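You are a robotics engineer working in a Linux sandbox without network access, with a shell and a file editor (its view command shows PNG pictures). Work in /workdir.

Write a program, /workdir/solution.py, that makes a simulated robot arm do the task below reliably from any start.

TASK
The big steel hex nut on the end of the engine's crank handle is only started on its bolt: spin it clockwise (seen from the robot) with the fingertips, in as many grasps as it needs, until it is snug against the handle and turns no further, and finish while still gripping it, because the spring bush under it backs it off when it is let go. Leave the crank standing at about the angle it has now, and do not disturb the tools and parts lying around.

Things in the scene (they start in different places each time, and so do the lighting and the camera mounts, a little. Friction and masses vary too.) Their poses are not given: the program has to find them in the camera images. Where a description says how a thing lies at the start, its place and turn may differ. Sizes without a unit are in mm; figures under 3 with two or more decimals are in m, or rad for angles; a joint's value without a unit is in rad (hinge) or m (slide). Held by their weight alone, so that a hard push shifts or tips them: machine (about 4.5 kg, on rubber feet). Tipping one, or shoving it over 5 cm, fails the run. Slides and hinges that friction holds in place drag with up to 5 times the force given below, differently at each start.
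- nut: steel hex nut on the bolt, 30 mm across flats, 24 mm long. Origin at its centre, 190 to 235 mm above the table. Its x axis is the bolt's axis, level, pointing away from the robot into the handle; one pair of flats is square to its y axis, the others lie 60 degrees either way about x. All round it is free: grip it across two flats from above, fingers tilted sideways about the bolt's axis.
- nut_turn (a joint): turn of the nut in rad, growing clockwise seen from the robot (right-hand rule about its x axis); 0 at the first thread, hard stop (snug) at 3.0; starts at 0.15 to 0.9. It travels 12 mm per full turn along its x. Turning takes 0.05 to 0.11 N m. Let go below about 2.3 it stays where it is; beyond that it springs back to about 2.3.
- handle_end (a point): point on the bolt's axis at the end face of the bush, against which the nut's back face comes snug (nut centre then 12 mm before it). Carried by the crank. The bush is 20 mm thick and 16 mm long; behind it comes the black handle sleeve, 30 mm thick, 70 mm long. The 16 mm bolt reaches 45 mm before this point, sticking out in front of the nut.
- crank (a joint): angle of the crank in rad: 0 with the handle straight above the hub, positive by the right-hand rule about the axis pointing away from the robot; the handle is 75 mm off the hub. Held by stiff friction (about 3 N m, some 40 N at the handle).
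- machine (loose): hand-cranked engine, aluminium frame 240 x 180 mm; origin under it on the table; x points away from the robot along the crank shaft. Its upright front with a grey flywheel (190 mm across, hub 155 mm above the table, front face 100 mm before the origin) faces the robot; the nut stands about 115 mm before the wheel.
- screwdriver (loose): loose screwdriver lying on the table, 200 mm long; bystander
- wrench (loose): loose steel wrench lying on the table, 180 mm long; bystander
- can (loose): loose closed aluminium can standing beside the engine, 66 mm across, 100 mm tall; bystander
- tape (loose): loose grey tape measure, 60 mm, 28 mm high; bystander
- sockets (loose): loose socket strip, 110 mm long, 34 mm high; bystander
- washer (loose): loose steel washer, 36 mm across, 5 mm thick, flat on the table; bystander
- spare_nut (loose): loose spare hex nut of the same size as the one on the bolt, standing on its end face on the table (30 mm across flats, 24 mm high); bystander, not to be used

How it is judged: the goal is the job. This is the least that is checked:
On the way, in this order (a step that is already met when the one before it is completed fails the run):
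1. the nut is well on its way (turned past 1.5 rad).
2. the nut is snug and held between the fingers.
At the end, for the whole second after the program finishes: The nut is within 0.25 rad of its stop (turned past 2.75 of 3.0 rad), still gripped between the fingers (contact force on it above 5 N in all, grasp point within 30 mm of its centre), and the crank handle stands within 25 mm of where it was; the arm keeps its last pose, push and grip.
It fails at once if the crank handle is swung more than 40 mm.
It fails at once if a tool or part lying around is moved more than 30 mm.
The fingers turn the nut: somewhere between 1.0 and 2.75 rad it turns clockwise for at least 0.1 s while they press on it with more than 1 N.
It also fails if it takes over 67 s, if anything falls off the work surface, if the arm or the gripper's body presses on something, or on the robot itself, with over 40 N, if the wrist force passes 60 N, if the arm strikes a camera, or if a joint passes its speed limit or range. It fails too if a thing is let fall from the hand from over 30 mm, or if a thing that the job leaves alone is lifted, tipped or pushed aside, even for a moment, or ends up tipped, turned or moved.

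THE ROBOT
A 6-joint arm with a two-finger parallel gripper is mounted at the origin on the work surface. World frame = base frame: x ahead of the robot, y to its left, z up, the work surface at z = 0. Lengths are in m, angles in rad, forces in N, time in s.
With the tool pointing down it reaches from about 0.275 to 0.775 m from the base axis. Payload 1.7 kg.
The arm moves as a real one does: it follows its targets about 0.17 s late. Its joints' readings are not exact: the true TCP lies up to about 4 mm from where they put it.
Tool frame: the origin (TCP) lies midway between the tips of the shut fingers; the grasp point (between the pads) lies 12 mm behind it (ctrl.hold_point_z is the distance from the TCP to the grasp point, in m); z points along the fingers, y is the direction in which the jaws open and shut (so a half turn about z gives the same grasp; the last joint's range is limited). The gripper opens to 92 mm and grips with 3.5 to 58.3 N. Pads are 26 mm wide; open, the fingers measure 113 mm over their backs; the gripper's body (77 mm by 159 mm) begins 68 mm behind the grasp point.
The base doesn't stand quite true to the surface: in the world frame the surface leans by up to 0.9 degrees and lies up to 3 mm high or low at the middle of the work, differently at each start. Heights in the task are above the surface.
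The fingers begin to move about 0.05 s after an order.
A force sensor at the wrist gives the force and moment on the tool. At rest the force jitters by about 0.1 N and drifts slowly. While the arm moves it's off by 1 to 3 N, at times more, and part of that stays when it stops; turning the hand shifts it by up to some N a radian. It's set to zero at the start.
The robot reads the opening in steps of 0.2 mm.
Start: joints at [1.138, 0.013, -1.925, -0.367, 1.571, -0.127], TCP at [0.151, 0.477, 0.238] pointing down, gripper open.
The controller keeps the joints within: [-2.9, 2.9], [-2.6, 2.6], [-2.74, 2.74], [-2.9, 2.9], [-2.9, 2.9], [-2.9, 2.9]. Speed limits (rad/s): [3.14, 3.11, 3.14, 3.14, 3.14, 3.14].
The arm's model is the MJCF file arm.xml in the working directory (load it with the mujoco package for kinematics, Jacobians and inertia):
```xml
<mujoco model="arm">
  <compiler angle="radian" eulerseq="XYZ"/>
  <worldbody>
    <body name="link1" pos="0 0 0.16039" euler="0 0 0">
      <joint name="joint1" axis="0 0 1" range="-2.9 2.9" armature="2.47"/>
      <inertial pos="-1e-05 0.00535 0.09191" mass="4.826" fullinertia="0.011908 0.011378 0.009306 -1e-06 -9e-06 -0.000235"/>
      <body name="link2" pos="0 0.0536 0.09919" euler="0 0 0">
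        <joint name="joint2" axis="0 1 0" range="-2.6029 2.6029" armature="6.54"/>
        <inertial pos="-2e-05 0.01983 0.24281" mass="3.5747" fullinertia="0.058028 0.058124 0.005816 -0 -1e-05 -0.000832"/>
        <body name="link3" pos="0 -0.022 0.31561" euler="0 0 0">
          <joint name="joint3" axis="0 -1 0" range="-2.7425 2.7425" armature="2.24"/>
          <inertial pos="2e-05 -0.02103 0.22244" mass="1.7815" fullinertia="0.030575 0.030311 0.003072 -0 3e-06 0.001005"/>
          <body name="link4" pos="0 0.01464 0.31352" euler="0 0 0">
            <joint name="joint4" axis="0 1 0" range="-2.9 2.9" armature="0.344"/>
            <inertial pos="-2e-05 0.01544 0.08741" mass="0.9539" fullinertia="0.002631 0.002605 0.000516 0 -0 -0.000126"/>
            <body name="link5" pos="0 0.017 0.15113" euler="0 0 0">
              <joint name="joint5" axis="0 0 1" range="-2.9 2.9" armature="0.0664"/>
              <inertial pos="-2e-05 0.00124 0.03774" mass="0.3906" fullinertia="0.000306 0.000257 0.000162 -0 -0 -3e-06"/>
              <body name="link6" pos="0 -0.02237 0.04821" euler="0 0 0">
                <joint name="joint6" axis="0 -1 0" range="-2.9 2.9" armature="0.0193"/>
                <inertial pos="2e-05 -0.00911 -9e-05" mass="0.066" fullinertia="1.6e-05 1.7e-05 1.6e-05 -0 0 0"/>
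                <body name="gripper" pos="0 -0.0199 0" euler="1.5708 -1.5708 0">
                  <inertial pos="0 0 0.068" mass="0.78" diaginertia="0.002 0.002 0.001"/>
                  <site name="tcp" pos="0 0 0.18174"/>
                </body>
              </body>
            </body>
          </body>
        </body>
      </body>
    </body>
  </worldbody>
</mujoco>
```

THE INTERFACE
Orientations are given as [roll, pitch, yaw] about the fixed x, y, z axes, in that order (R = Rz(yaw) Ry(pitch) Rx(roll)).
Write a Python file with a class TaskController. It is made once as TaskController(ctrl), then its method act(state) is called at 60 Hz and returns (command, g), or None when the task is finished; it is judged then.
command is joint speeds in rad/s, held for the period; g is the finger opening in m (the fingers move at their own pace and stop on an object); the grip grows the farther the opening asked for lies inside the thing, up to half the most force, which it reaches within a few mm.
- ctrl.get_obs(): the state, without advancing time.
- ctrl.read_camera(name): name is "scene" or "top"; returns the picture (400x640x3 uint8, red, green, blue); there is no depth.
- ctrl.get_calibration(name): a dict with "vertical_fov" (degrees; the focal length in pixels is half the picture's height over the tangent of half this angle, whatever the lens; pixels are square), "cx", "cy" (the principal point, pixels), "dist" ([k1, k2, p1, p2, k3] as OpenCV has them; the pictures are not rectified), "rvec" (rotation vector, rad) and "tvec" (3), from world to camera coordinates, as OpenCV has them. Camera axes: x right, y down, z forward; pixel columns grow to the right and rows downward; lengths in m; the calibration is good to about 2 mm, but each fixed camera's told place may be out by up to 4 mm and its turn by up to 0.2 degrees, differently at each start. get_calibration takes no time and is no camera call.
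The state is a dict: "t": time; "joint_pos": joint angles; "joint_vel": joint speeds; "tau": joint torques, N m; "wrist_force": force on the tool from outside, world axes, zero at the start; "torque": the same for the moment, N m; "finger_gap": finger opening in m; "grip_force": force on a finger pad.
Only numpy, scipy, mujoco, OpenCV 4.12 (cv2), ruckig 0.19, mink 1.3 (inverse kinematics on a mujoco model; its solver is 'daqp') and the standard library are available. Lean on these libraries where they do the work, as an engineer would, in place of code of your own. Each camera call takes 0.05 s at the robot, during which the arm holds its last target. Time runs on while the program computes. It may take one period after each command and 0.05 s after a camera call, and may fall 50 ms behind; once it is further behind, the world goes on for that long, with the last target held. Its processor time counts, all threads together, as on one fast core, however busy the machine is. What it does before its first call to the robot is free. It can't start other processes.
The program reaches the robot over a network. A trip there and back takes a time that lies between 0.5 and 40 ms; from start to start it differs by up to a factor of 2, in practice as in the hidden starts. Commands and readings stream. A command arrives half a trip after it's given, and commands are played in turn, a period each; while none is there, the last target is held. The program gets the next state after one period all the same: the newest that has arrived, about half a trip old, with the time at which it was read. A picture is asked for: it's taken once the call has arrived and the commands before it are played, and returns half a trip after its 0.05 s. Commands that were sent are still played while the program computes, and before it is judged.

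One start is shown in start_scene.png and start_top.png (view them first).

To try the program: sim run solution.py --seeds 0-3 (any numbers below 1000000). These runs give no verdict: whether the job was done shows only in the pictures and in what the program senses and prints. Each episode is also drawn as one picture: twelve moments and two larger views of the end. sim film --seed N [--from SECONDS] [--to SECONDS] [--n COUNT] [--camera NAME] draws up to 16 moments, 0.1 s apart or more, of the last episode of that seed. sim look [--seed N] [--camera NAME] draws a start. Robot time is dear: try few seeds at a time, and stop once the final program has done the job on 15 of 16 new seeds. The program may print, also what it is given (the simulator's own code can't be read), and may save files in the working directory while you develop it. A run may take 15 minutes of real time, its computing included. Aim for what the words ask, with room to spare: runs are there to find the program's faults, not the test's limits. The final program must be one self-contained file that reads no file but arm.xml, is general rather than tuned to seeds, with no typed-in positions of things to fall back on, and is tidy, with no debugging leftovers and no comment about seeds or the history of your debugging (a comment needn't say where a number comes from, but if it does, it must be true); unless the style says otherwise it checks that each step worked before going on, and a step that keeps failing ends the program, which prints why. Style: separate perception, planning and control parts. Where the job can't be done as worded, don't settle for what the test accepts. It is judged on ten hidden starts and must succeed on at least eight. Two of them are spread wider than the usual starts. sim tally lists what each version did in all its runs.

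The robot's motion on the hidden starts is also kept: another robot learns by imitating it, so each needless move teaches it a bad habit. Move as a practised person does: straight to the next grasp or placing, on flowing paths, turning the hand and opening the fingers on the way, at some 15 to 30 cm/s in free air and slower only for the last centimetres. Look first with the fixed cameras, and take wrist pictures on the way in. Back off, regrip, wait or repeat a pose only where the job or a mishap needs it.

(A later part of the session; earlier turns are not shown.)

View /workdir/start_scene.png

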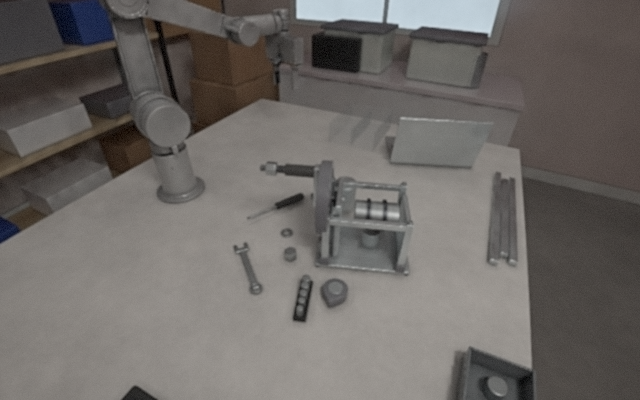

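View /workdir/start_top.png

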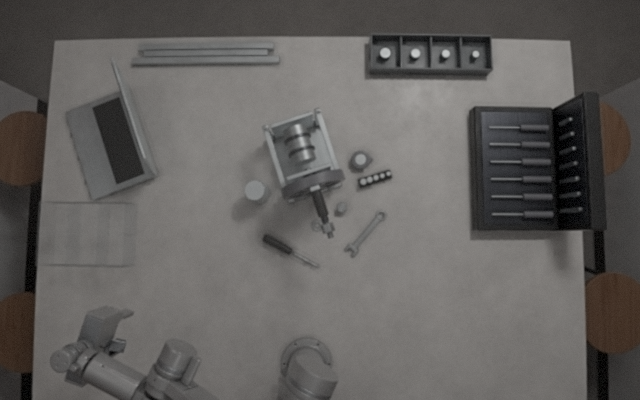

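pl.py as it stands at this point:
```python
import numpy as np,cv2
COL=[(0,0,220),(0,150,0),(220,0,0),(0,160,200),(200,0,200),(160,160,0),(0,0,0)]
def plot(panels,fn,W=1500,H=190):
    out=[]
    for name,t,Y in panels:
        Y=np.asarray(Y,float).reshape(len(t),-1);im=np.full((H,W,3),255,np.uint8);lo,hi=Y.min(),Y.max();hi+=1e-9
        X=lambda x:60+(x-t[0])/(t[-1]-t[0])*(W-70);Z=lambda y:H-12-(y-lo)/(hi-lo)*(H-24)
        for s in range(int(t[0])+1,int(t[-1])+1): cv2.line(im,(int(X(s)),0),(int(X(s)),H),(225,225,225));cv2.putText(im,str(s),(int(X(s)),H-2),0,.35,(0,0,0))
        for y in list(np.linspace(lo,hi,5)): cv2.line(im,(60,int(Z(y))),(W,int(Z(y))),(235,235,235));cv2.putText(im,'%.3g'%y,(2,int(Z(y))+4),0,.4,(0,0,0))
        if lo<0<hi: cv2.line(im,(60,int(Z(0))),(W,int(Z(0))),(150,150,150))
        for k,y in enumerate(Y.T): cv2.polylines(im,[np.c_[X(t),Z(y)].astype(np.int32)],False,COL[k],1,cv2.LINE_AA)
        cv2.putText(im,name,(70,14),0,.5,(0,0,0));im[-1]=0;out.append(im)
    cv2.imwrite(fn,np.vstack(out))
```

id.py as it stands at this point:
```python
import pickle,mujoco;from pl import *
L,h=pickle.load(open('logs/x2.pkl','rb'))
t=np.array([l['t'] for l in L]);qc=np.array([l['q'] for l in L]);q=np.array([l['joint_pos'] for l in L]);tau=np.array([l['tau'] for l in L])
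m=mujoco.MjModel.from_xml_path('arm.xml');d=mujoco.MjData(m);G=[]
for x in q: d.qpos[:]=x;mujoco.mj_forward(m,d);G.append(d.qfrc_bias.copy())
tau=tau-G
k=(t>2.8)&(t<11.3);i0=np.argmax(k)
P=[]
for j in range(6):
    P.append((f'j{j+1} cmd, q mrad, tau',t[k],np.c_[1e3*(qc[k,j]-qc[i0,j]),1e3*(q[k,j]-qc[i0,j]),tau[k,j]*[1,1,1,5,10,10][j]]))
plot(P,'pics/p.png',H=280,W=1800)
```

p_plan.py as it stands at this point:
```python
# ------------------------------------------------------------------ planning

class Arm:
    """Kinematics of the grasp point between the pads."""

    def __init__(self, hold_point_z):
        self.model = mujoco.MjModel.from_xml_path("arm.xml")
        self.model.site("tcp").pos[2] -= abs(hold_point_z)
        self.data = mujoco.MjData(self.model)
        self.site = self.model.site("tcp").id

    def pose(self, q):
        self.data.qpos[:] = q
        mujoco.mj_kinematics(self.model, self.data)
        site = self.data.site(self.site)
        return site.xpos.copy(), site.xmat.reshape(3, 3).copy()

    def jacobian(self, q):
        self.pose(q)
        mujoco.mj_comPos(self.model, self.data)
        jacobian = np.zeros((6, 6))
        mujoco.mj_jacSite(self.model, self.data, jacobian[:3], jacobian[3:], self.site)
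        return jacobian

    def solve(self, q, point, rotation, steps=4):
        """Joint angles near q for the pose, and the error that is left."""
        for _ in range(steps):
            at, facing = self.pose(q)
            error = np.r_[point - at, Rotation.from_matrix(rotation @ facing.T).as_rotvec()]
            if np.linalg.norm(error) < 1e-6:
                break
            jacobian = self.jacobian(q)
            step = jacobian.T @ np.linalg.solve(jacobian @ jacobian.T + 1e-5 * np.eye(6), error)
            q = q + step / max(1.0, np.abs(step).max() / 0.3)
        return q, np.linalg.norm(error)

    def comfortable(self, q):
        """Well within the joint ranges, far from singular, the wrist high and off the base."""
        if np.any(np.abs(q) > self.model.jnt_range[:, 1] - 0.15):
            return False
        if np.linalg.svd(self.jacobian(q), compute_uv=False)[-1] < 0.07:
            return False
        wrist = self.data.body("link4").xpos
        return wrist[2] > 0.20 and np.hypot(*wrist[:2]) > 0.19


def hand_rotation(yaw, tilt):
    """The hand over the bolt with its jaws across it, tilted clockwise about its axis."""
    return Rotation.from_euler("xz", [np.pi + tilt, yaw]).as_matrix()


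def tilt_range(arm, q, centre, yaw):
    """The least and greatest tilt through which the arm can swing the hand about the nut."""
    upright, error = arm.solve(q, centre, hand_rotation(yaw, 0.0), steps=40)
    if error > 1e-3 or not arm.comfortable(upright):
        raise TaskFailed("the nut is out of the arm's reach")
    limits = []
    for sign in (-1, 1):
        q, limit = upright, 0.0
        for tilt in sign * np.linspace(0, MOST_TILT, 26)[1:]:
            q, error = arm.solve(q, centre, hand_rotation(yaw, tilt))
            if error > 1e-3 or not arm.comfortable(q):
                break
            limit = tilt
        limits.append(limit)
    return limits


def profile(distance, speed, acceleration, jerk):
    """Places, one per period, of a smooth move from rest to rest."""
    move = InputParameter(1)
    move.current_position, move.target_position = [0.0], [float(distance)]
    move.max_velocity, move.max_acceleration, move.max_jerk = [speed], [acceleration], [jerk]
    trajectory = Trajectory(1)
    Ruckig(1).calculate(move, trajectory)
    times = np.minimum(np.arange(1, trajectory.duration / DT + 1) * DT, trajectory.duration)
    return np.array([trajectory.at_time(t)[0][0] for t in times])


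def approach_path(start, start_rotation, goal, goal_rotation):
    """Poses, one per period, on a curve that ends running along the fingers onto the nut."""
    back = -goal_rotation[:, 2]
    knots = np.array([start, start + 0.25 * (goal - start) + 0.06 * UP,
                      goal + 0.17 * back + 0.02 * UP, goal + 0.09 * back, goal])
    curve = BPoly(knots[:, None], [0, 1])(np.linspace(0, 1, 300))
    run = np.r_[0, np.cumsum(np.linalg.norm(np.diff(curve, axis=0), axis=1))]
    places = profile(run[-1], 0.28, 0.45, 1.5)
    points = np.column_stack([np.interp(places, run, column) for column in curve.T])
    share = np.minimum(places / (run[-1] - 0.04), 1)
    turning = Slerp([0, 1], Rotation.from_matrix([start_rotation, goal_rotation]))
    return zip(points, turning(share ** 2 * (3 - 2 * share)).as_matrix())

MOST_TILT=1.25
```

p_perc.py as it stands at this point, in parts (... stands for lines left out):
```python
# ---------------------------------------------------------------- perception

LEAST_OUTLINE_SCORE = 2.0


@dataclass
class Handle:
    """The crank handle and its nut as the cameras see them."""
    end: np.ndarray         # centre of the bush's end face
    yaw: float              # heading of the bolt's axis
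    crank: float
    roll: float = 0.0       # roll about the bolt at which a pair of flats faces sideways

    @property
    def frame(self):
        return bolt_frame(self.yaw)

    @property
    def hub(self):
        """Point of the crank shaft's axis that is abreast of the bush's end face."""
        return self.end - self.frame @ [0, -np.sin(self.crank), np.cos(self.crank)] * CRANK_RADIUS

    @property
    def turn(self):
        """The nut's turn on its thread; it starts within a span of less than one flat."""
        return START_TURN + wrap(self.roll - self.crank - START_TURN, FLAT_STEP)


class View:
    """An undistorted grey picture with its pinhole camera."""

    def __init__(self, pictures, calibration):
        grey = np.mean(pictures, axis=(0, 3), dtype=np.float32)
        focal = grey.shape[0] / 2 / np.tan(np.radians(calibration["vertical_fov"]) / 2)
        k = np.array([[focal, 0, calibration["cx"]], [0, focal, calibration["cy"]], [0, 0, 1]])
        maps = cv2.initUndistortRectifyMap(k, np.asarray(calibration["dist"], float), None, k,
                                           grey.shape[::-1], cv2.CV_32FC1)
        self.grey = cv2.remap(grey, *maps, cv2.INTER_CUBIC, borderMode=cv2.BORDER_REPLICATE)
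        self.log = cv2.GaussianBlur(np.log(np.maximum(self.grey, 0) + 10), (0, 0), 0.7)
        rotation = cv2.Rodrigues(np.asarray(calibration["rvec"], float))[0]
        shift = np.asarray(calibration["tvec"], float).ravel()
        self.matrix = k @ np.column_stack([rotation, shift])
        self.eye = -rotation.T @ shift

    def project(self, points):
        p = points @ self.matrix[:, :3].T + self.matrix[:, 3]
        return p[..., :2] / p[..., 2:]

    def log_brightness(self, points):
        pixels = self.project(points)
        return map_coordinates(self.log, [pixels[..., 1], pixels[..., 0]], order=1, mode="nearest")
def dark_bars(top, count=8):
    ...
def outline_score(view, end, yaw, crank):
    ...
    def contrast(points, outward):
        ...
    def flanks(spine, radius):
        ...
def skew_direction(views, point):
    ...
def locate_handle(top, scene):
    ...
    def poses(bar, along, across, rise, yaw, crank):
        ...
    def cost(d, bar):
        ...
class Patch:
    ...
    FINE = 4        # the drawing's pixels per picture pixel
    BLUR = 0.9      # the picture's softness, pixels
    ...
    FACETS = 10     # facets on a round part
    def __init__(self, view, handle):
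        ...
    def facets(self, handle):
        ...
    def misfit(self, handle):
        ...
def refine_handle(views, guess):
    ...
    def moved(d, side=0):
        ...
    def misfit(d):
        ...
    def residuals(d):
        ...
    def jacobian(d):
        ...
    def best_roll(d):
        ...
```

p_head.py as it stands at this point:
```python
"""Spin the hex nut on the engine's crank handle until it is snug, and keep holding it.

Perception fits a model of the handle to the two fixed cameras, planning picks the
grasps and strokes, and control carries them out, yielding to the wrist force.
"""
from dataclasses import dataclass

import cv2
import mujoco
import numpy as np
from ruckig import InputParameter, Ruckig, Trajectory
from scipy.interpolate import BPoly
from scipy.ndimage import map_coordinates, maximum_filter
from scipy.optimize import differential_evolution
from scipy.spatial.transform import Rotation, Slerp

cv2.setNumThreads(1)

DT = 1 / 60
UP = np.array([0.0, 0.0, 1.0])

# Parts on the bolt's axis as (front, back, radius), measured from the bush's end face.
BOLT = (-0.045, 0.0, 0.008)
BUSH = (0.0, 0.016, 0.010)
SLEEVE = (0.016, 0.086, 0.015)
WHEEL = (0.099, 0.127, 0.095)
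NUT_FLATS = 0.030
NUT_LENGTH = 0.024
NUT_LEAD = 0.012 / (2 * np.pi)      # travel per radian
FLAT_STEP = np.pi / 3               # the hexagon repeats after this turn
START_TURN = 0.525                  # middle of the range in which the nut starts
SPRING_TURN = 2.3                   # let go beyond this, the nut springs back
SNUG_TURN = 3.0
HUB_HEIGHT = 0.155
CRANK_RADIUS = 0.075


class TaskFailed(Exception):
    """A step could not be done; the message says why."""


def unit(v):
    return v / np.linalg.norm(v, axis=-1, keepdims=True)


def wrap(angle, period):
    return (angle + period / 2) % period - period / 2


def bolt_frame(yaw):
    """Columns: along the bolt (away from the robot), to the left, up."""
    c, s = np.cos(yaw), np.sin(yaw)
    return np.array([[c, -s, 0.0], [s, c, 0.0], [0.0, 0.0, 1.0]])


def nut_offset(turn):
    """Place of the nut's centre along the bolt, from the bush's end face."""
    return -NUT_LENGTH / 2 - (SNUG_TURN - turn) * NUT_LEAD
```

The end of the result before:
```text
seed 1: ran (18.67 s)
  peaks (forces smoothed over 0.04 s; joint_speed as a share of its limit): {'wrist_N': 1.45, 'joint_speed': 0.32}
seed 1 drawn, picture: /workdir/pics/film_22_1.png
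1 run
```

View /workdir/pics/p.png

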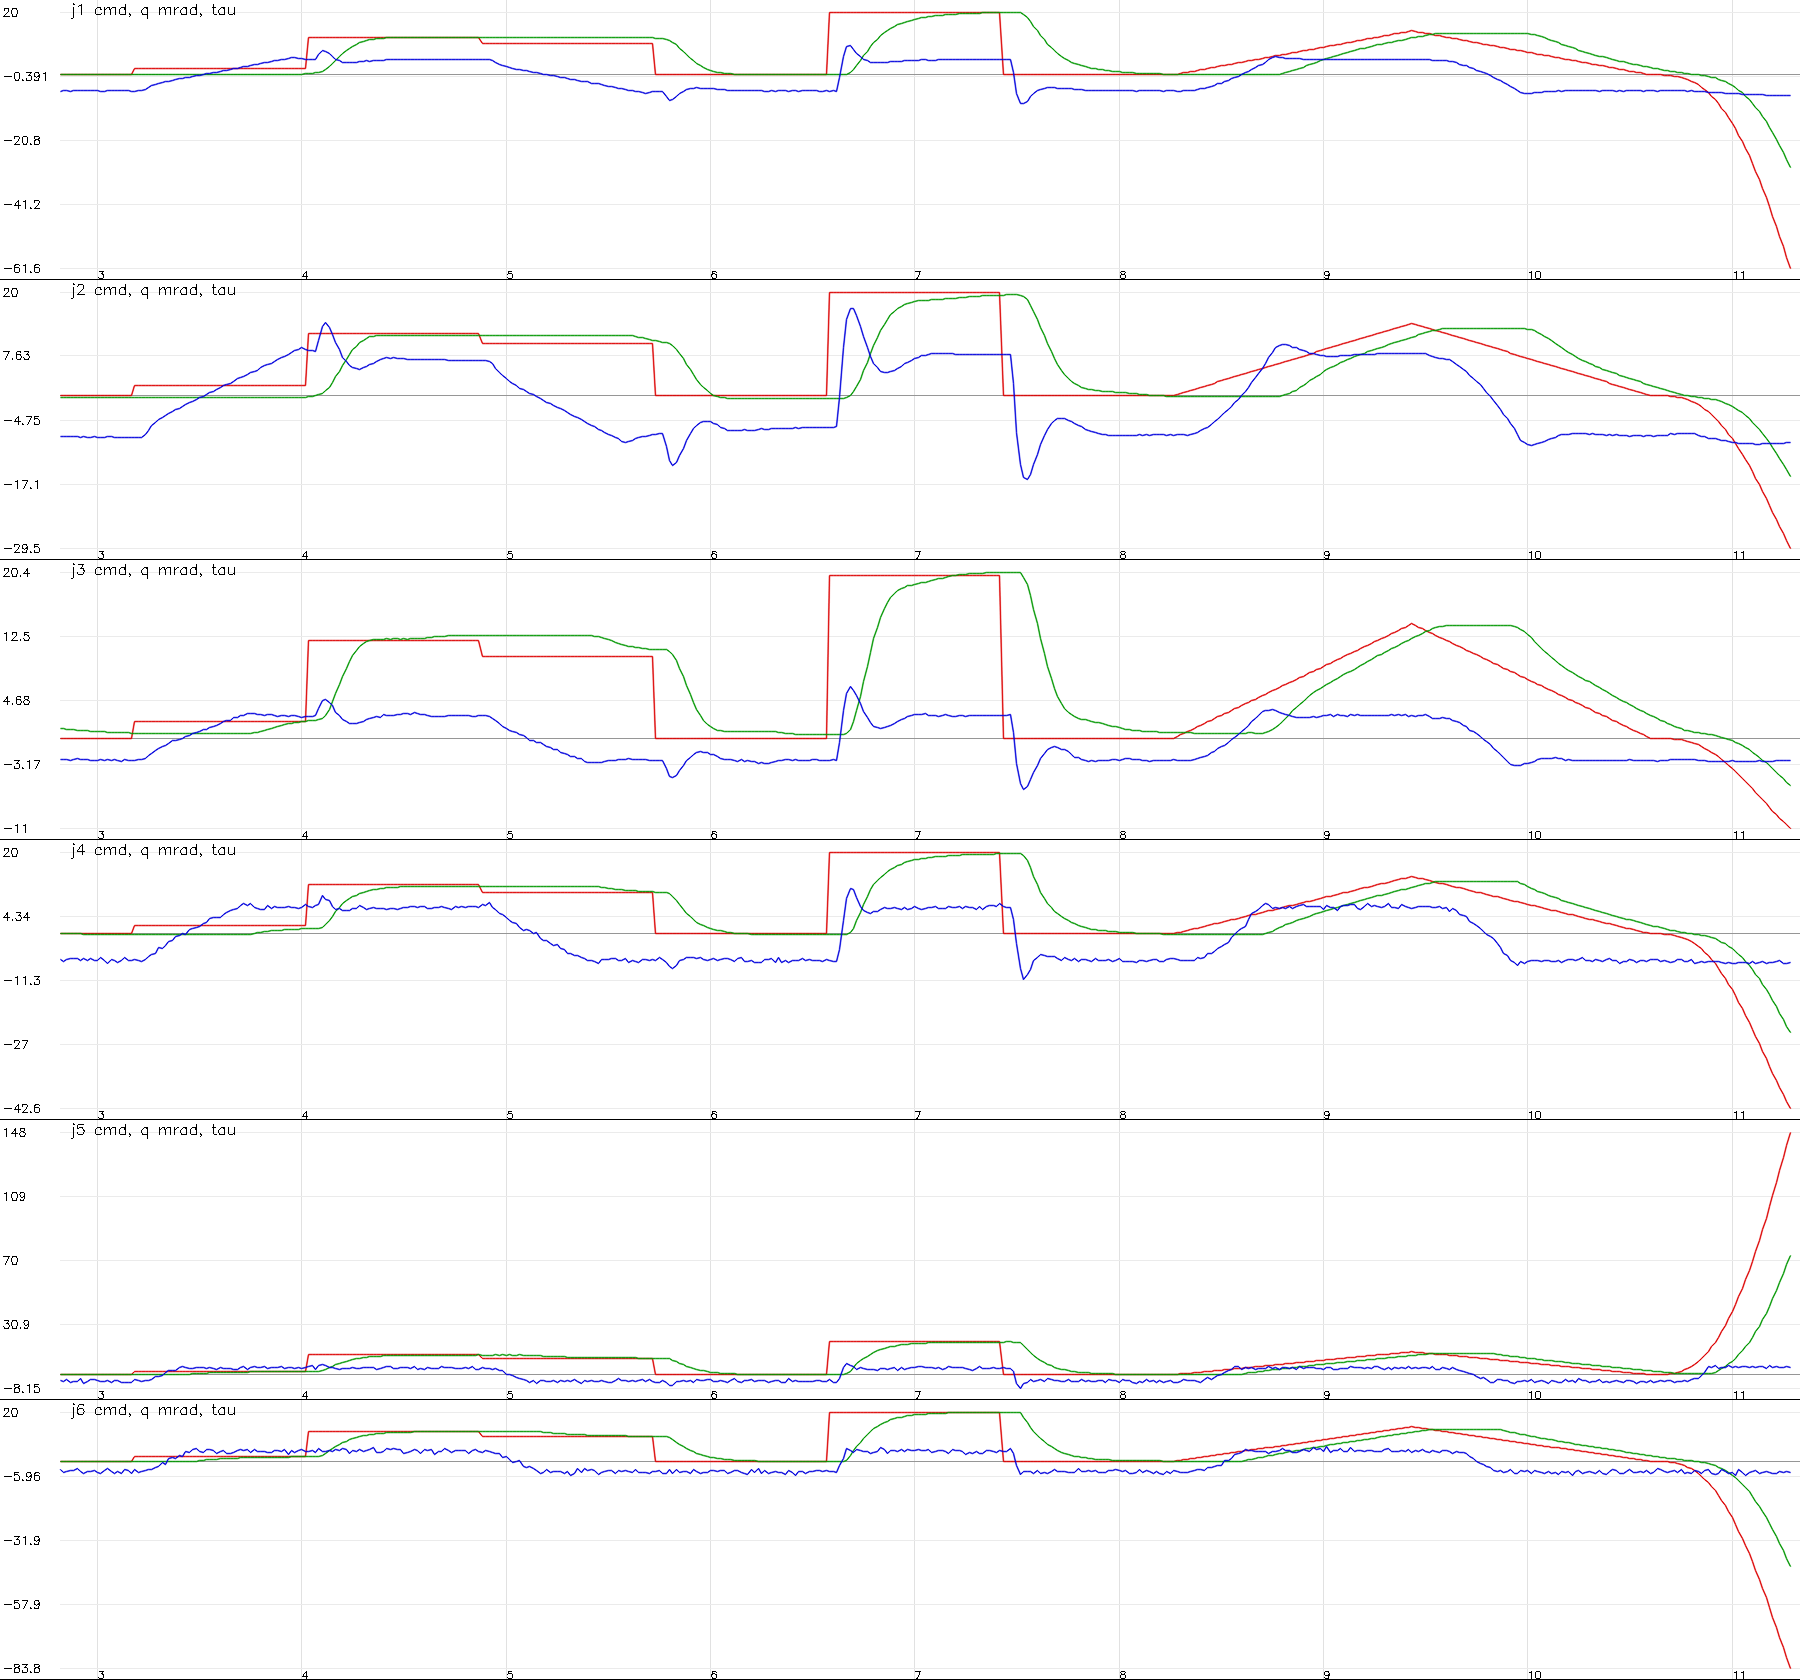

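```bash
cd /workdir; cat > id2.py <<'E'
import pickle;from pl import *
exec(open('p_head.py').read()+open('p_plan.py').read())
from scipy.signal import lfilter
L,h=pickle.load(open('logs/x2.pkl','rb'))
t=np.array([l['t'] for l in L]);qc=np.array([l['q'] for l in L]);q=np.array([l['joint_pos'] for l in L]);tau=np.array([l['tau'] for l in L]);qd=np.array([l['joint_vel'] for l in L])
m=mujoco.MjModel.from_xml_path('arm.xml');d=mujoco.MjData(m);G=[]
for x in q: d.qpos[:]=x;mujoco.mj_forward(m,d);G.append(d.qfrc_bias.copy())
tau=tau-G
tf=np.arange(t[0],t[-1],.001)
def filt(x,dl,T,T2=1e-4):
    y=np.interp(tf-dl,t,x)-x[0]
    for TT in(T,T2): a=np.exp(-.001/TT);y=lfilter([1-a],[1,-a],y)
    return np.interp(t,tf,y)+x[0]
k=(t>2.8)&(t<10.8);P=[]
for j in range(6):
    best=None
    for dl in np.arange(0.01,.1,.008):
      for T in np.r_[1e-4,np.arange(.02,.17,.01)]:
        f=filt(qc[:,j],dl,T);e=f-q[:,j]
        A=np.c_[e,np.gradient(f,t),qd[:,j],np.cumsum(e)*DT,t,t*0+1][k];c=np.linalg.lstsq(A,tau[k,j],rcond=None)[0];r=np.std(A@c-tau[k,j])
        if best is None or r<best[0]:best=(r,dl,T,c)
    print(j,np.round(best[:3],3),best[3].round(1),'fric',np.ptp(np.percentile(tau[k,j],[20,80]))/2)
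    kk=t>10.5
    P.append((f'j{j+1} err vs model, v*10, tau',t[kk],np.c_[1e3*(q[:,j]-filt(qc[:,j],.07,.11)),qd[:,j]*10,tau[:,j]][kk]))
arm=Arm(.0115);B=bolt_frame(.8)
P.append(('tool err',t[kk],[(arm.pose(x)[0]-h['end'])@arm.pose(x)[1]*1e3 for x in q[kk]]))
P.append(('F',t[kk],[l['wrist_force'] for l,z in zip(L,kk) if z]))
P.append(('M',t[kk],[l['torque']@B for l,z in zip(L,kk) if z]))
plot(P,'pics/p.png',H=200,W=1500)
E
python id2.py
```

View /workdir/pics/p.png

```text
0 [0.253 0.066 0.12 ] [ 1.5581e+03  7.4800e+01 -9.1300e+01  6.3205e+03 -0.0000e+00 -1.0000e-01] fric 4.970239833598045
1 [0.326 0.066 0.12 ] [ 2.4392e+03  9.9800e+01 -1.2970e+02  9.9802e+03 -4.0000e+00 -1.2600e+01] fric 7.614695556499743
2 [0.135 0.066 0.12 ] [ 1.1371e+03  3.6100e+01 -5.0100e+01  4.8332e+03  2.4000e+00  2.4500e+01] fric 2.7336042294951133
3 [0.075 0.066 0.12 ] [ 5.5410e+02  7.3000e+00 -1.4600e+01  2.3657e+03 -7.0000e-01  5.0000e+00] fric 1.298957325169946
4 [0.066 0.066 0.12 ] [ 366.6    2.7   -7.6 1692.9   -0.     2.9] fric 0.4118201990393928
5 [0.062 0.066 0.12 ] [ 3.0180e+02  1.0000e+00 -4.9000e+00  1.3784e+03 -0.0000e+00 -3.6000e+00] fric 0.42947811823312443
```

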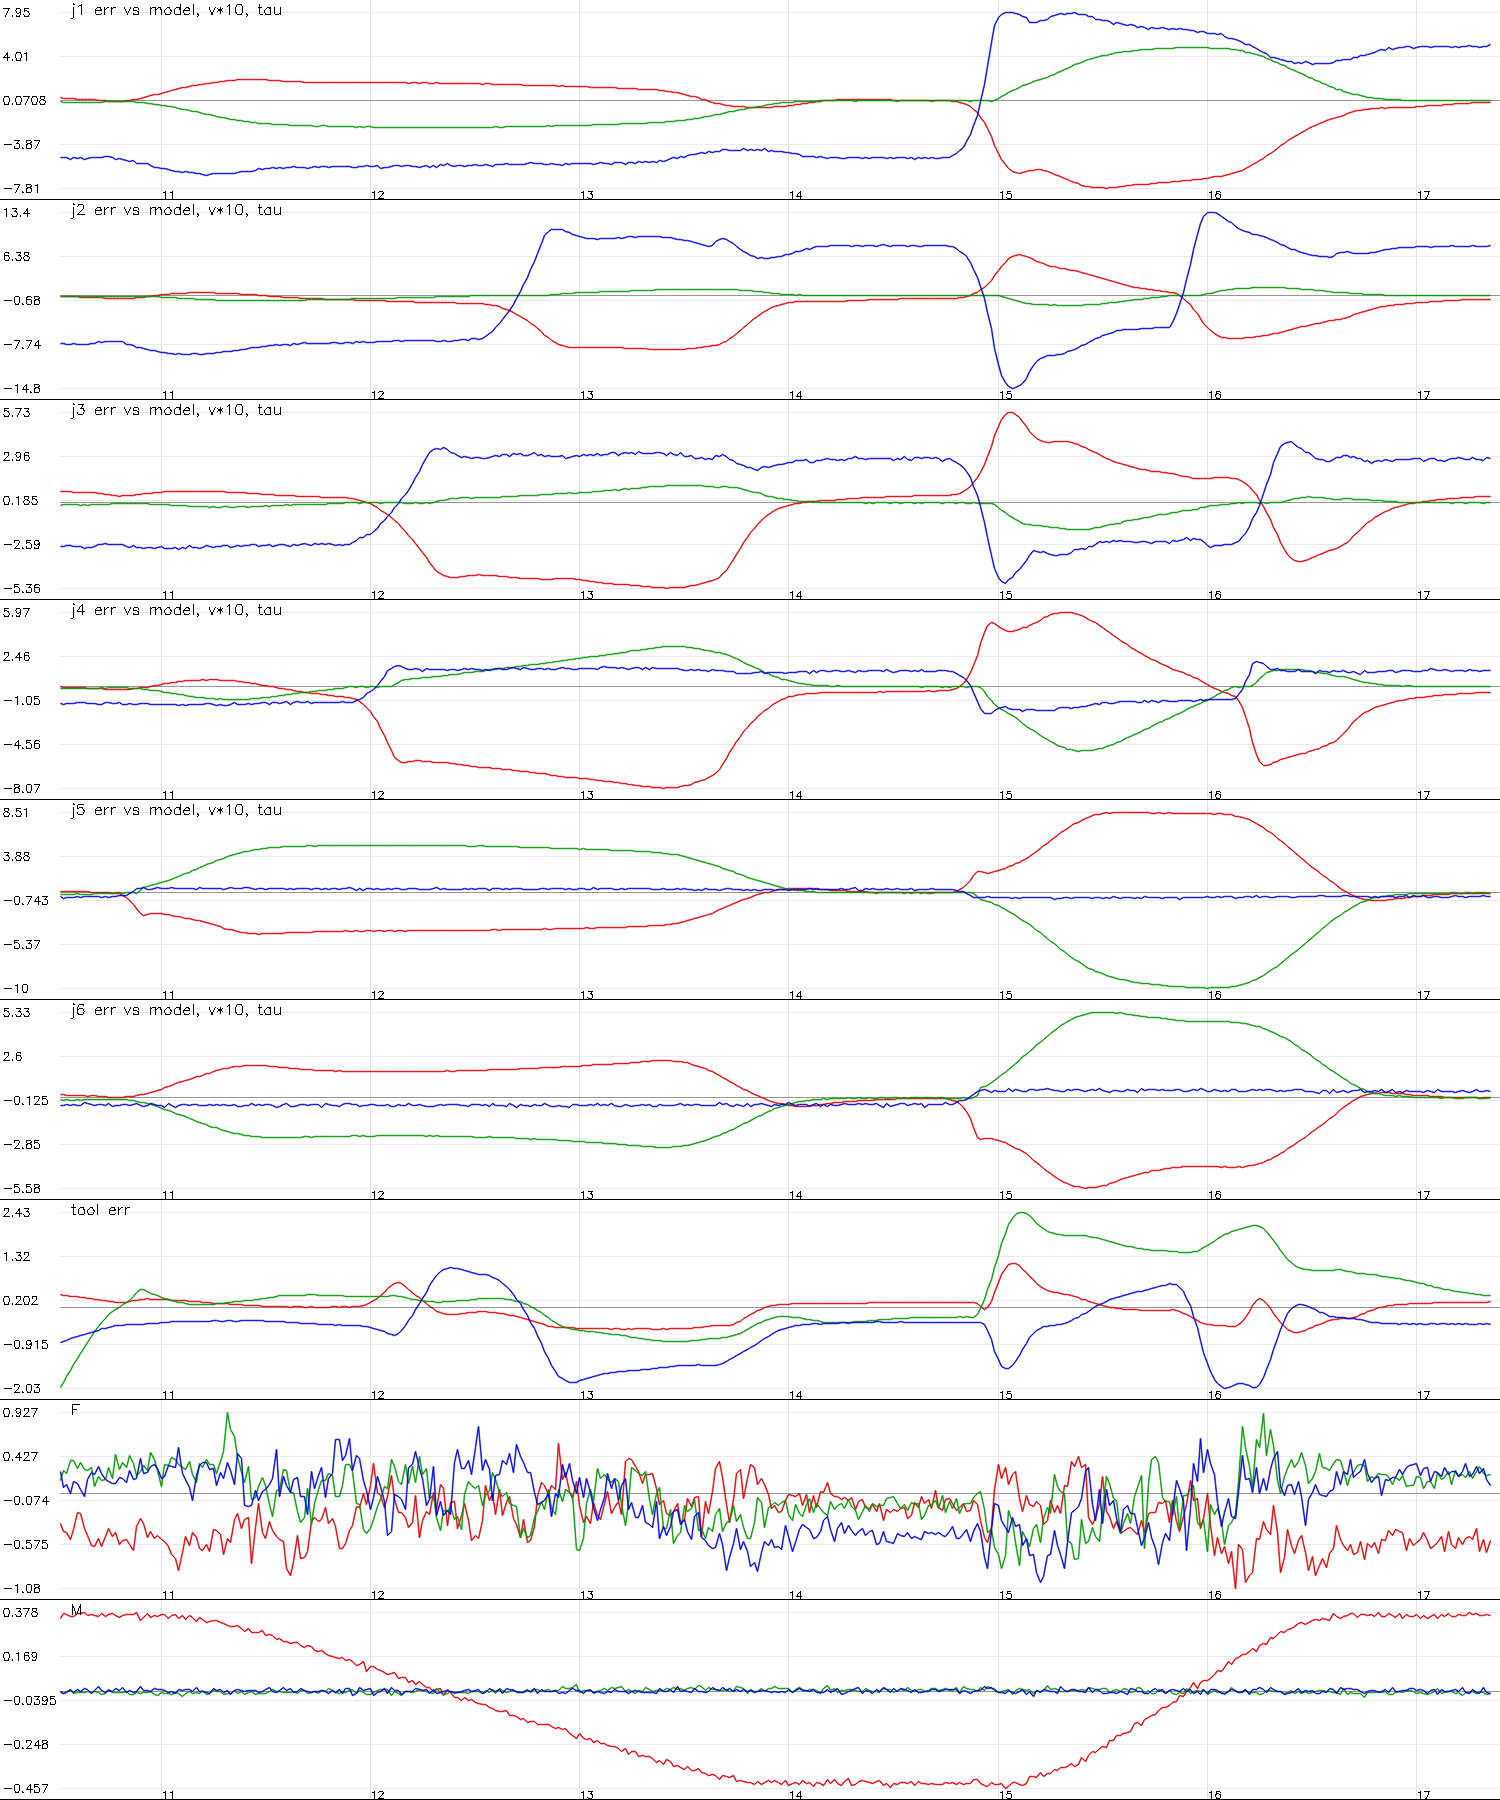

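```bash
cd /workdir; python - <<'E'
s=open('p_plan.py').read()
s=s.replace("\nMOST_TILT=1.25\n\n","\n\n")
s=s.replace("class Arm:",'''MOST_TILT = 1.2
LEAD_IN = 0.12          # the hand turns this far while the fingers close
OVERRUN = 0.25          # room kept beyond the expected stop


class Arm:''')
s=s.replace("def profile(",'''@dataclass
class Stroke:
    """One grasp: the tilts at which the pads lie on the flats and at which they let go."""
    start: float
    stop: float
    last: bool = False


def plan_strokes(roll, turn, lowest, highest):
    """The fewest and most upright strokes that take the nut from this turn to its stop.

    Between strokes the open hand swings back by one or two flats. The nut is let go only
    short of the spring, and the last stroke may run on to the highest tilt.
    """
    lowest += LEAD_IN
    plans = []
    for first in np.arange(lowest + (roll - lowest) % FLAT_STEP, highest, FLAT_STEP):
        for regrips, flats in ((0, 0), (1, 1), (1, 2), (2, 1)):
            swing = flats * FLAT_STEP
            snug = first + SNUG_TURN - turn - regrips * swing
            if snug + OVERRUN > highest:
                continue
            effort = regrips * (1 + swing / 2)
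            if not regrips:
                plans.append((effort, [Stroke(first, highest, True)]))
                continue
            latest = min(highest, snug + swing - (SNUG_TURN - SPRING_TURN) - OVERRUN / 2)
            earliest = max(lowest + swing, first + 0.2)
            if earliest <= latest:
                release = np.clip((lowest + highest + swing) / 2, earliest, latest)
                starts = [first] + [release - swing] * regrips
                strokes = [Stroke(start, release) for start in starts[:-1]]
                lean = np.abs([*starts, release, snug]).max()
                plans.append((effort + lean / 2, strokes + [Stroke(starts[-1], highest, True)]))
    if not plans:
        raise TaskFailed("the arm cannot swing the hand far enough about the nut")
    return min(plans, key=lambda plan: plan[0])[1]


def profile(''')
open('p_plan.py','w').write(s)
s=open('p_head.py').read()
s=s.replace("from ruckig import InputParameter, Ruckig, Trajectory","from ruckig import ControlInterface, InputParameter, OutputParameter, Ruckig, Trajectory").replace("from dataclasses","from collections import deque\nfrom dataclasses")
open('p_head.py','w').write(s)
E
cat > p_ctl.py <<'E'
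# ------------------------------------------------------------------- control

SERVO_LAG = 0.12        # the part of the arm's lateness that leading the targets removes
MOST_JOINT_SPEED = 2.2
OPEN_GAP = 0.054
LIGHT_GRIP = 9.0
CREEP_RATE = 0.15
TURN_RATE = 0.7
FEEL_RATE = 0.3
YIELD_GAIN = 0.0010     # m/s for each newton on the fingers


class Servo:
    """Turns a stream of hand poses into joint speeds."""

    def __init__(self, arm, q):
        self.arm = arm
        self.wanted = np.array(q, float)
        self.target = self.wanted.copy()

    def towards(self, point, rotation):
        wanted, _ = self.arm.solve(self.wanted, point, rotation)
        led = wanted + (wanted - self.wanted) * SERVO_LAG / DT
        speeds = (led - self.target) / DT
        speeds /= max(1.0, np.abs(speeds).max() / MOST_JOINT_SPEED)
        self.wanted, self.target = wanted, self.target + speeds * DT
        return speeds


class Swing:
    """The hand's tilt about the bolt, steered by rate or to a place, with limited jerk."""

    def __init__(self, tilt):
        self.ruckig, self.now, self.next = Ruckig(1, DT), InputParameter(1), OutputParameter(1)
        self.now.current_position = [tilt]
        self.now.max_acceleration, self.now.max_jerk = [2.5], [12.0]

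    @property
    def tilt(self):
        return self.now.current_position[0]

    @property
    def rate(self):
        return self.now.current_velocity[0]

    def at_rate(self, rate):
        self.now.control_interface = ControlInterface.Velocity
        self.now.target_velocity = [rate]
        return self.advance()

    def to(self, tilt, top_rate, end_rate=0.0):
        self.now.control_interface = ControlInterface.Position
        self.now.target_position, self.now.target_velocity = [tilt], [end_rate]
        self.now.max_velocity = [top_rate]
        return self.advance()

    def advance(self):
        """Go on by one period; true while the goal is not reached."""
        result = self.ruckig.update(self.now, self.next)
        self.next.pass_to_input(self.now)
        return result == Result.Working


class TaskController:
    def __init__(self, ctrl):
        self.ctrl = ctrl
        self.arm = Arm(ctrl.hold_point_z)
        self.forces = deque(maxlen=10)
        self.script = self.job()
        self.ph=0

    def act(self, state):
        self.state = state
        self.forces.append(np.asarray(state["wrist_force"]))
        try:
            return next(self.script, None)
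        except TaskFailed as failure:
            print(f"Stopped: {failure}.")
            return None

    def command(self):
        return self.servo.towards(self.point, hand_rotation(self.yaw, self.swing.tilt)), self.gap

    def comply(self):
        force = self.forces[-1] - self.tare
        self.force += 0.5*(force - self.force)
        size = np.linalg.norm(self.force)
        self.point = self.point + DT * (YIELD_GAIN * self.force * max(0.0, 1 - 0.8 / (size+1e-9))
                                        + self.axis * NUT_LEAD * self.swing.rate)
        return self.command()

    def job(self):
        V=[View([self.ctrl.read_camera(n) for _ in range(2)],self.ctrl.get_calibration(n)) for n in('top','scene')]
        self.h=h=refine_handle(V,locate_handle(*V))
        self.yaw,self.axis=h.yaw,h.frame[:,0]
        q=self.state['joint_pos'];self.servo=Servo(self.arm,q)
        self.point=h.end+self.axis*nut_offset(h.turn)
        lo,hi=tilt_range(self.arm,q,self.point,h.yaw)
        S=plan_strokes(h.roll,h.turn,lo,hi);print(h,h.turn,lo,hi,S)
        self.swing=sw=Swing(S[0].start-LEAD_IN);self.gap=OPEN_GAP
        for p,R in approach_path(*self.arm.pose(q),self.point,hand_rotation(h.yaw,sw.tilt)): yield self.servo.towards(p,R),self.gap
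        turn=h.turn
        for k,s in enumerate(S):
            self.ph+=1
            if k:
                self.gap=OPEN_GAP
                for i in range(8): yield self.command()
                while sw.to(s.start-LEAD_IN,1.3): yield self.command()
            self.tare=np.mean(self.forces,0);self.force=np.zeros(3)
            self.ph+=1
            while self.state['grip_force']<LIGHT_GRIP and self.gap>.02:
                load=np.linalg.norm(self.force)
                self.gap-=DT*(.06 if self.gap>.042 else .018 if self.gap>.0325 and load<3 else .005)
                sw.at_rate(CREEP_RATE);yield self.comply()
            self.ph+=1
            if not s.last:
                while sw.to(s.stop,TURN_RATE): yield self.comply()
                turn+=s.stop-s.start
            else:
                e=s.start+3-turn;print('expect',e)
                while sw.tilt<min(hi,e+.5) and self.state['grip_force']<40 and np.linalg.norm(self.force)<15:
                    sw.at_rate(TURN_RATE if sw.tilt<e-.4 else FEEL_RATE);yield self.comply()
                self.ph+=1
                for i in range(40): sw.at_rate(0);yield self.comply()
E
sed -i 's/OutputParameter, Ruckig/OutputParameter, Result, Ruckig/' p_head.py
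cat > dbg.py <<'E'


import pickle
_Base=TaskController
class TaskController(_Base):
    def act(s,st):
        if not hasattr(s,'log'): s.log=[]
        r=_Base.act(s,st)
        if r is None:
            k=int(abs(s.ctrl.get_calibration('top')['tvec'][0])*1e9);print('KEY',k)
            pickle.dump((s.log,s.h.__dict__ if hasattr(s,'h') else s.handle.__dict__),open(f'logs/h{k}.pkl','wb'))
        else: s.log.append(dict(st,q=s.servo.wanted.copy(),g=r[1],v=r[0],ph=getattr(s,'ph',0),tq=getattr(s,'dbg',0)))
        return r
E
cat > go.sh <<'E'
cat p_head.py p_perc.py p_plan.py p_ctl.py dbg.py > x.py; sim run x.py --seeds $1 > r.log; grep -v KEY r.log | sed 's/np.float64//g'
python - <<'P'
import re,os
for b in re.split(r'\n(?=seed \d+:)',open('r.log').read()):
    m=re.search(r'seed (\d+):.*?KEY (\d+)',b,re.S)
    if m: os.rename(f'logs/h{m[2]}.pkl',f'logs/s{m[1]}.pkl')
P
E
cat > pv.py <<'E'
import pickle,sys;from pl import *
exec(open('p_head.py').read()+open('p_plan.py').read())
L,h=pickle.load(open(f'logs/s{sys.argv[1]}.pkl','rb'));arm=Arm(.0115);B=bolt_frame(h['yaw']);c0=h['end']+B[:,0]*-.016
L=[l for l in L if np.linalg.norm(arm.pose(l['q'])[0]-c0)<.025]
t=np.array([l['t'] for l in L]);PR=[arm.pose(l['joint_pos']) for l in L];PC=[arm.pose(l['q']) for l in L]
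ti=lambda R:np.arctan2((B.T@R)[1,2],-R[2,2]);a=np.array([ti(R) for p,R in PR])
F=np.array([l['wrist_force']@R for l,(p,R) in zip(L,PR)]);M=np.array([l['torque']@R for l,(p,R) in zip(L,PR)])
plot([('tilt cmd, act',t,np.c_[[ti(R) for p,R in PC],a]),
('pos bolt frame: act xyz, cmd xyz',t,np.clip(np.c_[[(p-c0)@B for p,R in PR],[(p-c0)@B for p,R in PC]]*1e3,-12,12)),
('F tool',t,F),('M tool (grav removed)',t,M+np.c_[.6*np.sin(a),0*a,0*a]),('nut torque',t,np.c_[M[:,0]+.6*np.sin(a)+.19*F[:,1],M[:,1]-.19*F[:,0],M[:,2],[l['tq'] for l in L]]),
('g, gap',t,np.clip([[l['g']*1e3,l['finger_gap']*1e3] for l in L],27,37)),('grip',t,[l['grip_force'] for l in L]),('v',t,[l['v'] for l in L])],f'pics/v{sys.argv[1]}.png')
E
bash go.sh 0-1; python pv.py 0; python pv.py 1
```

View /workdir/pics/v0.png

View /workdir/pics/v1.png

```text
seed 0: ran (13.29 s, 0.63 s of it while the program computed)
  peaks (forces smoothed over 0.04 s; joint_speed as a share of its limit): {'wrist_N': 20.4, 'joint_speed': 0.41}
  printed:
    Handle(end=array([ 0.4969453 , -0.11712266,  0.22152886]), yaw=(-0.031838824438866375), crank=(0.6315945611957606), roll=(0.4903113755790288)) 0.9059143655798658 -1.2 1.2 [Stroke(start=(-0.5568861756175687), stop=(0.5835987755982988), last=False), Stroke(start=(-0.4635987755982989), stop=(1.2), last=True)]
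    expect 0.49000190760596807
seed 1: ran (12.31 s, 0.57 s of it while the program computed)
  peaks (forces smoothed over 0.04 s; joint_speed as a share of its limit): {'wrist_N': 24.09, 'joint_speed': 0.42}
  printed:
    Handle(end=array([0.45591344, 0.18775227, 0.21992174]), yaw=(0.38601950465315127), crank=(-0.4720336575151453), roll=(0.044091345205348784)) 0.5161250027204941 -1.2 1.2 [Stroke(start=(-1.0031062059912488), stop=(0.5835987755982988), last=False), Stroke(start=(-0.4635987755982989), stop=(1.2), last=True)]
    expect 0.4335712400916596
seed 0 drawn, picture: /workdir/pics/film_24_0.png
seed 1 drawn, picture: /workdir/pics/film_24_1.png
2 run
```

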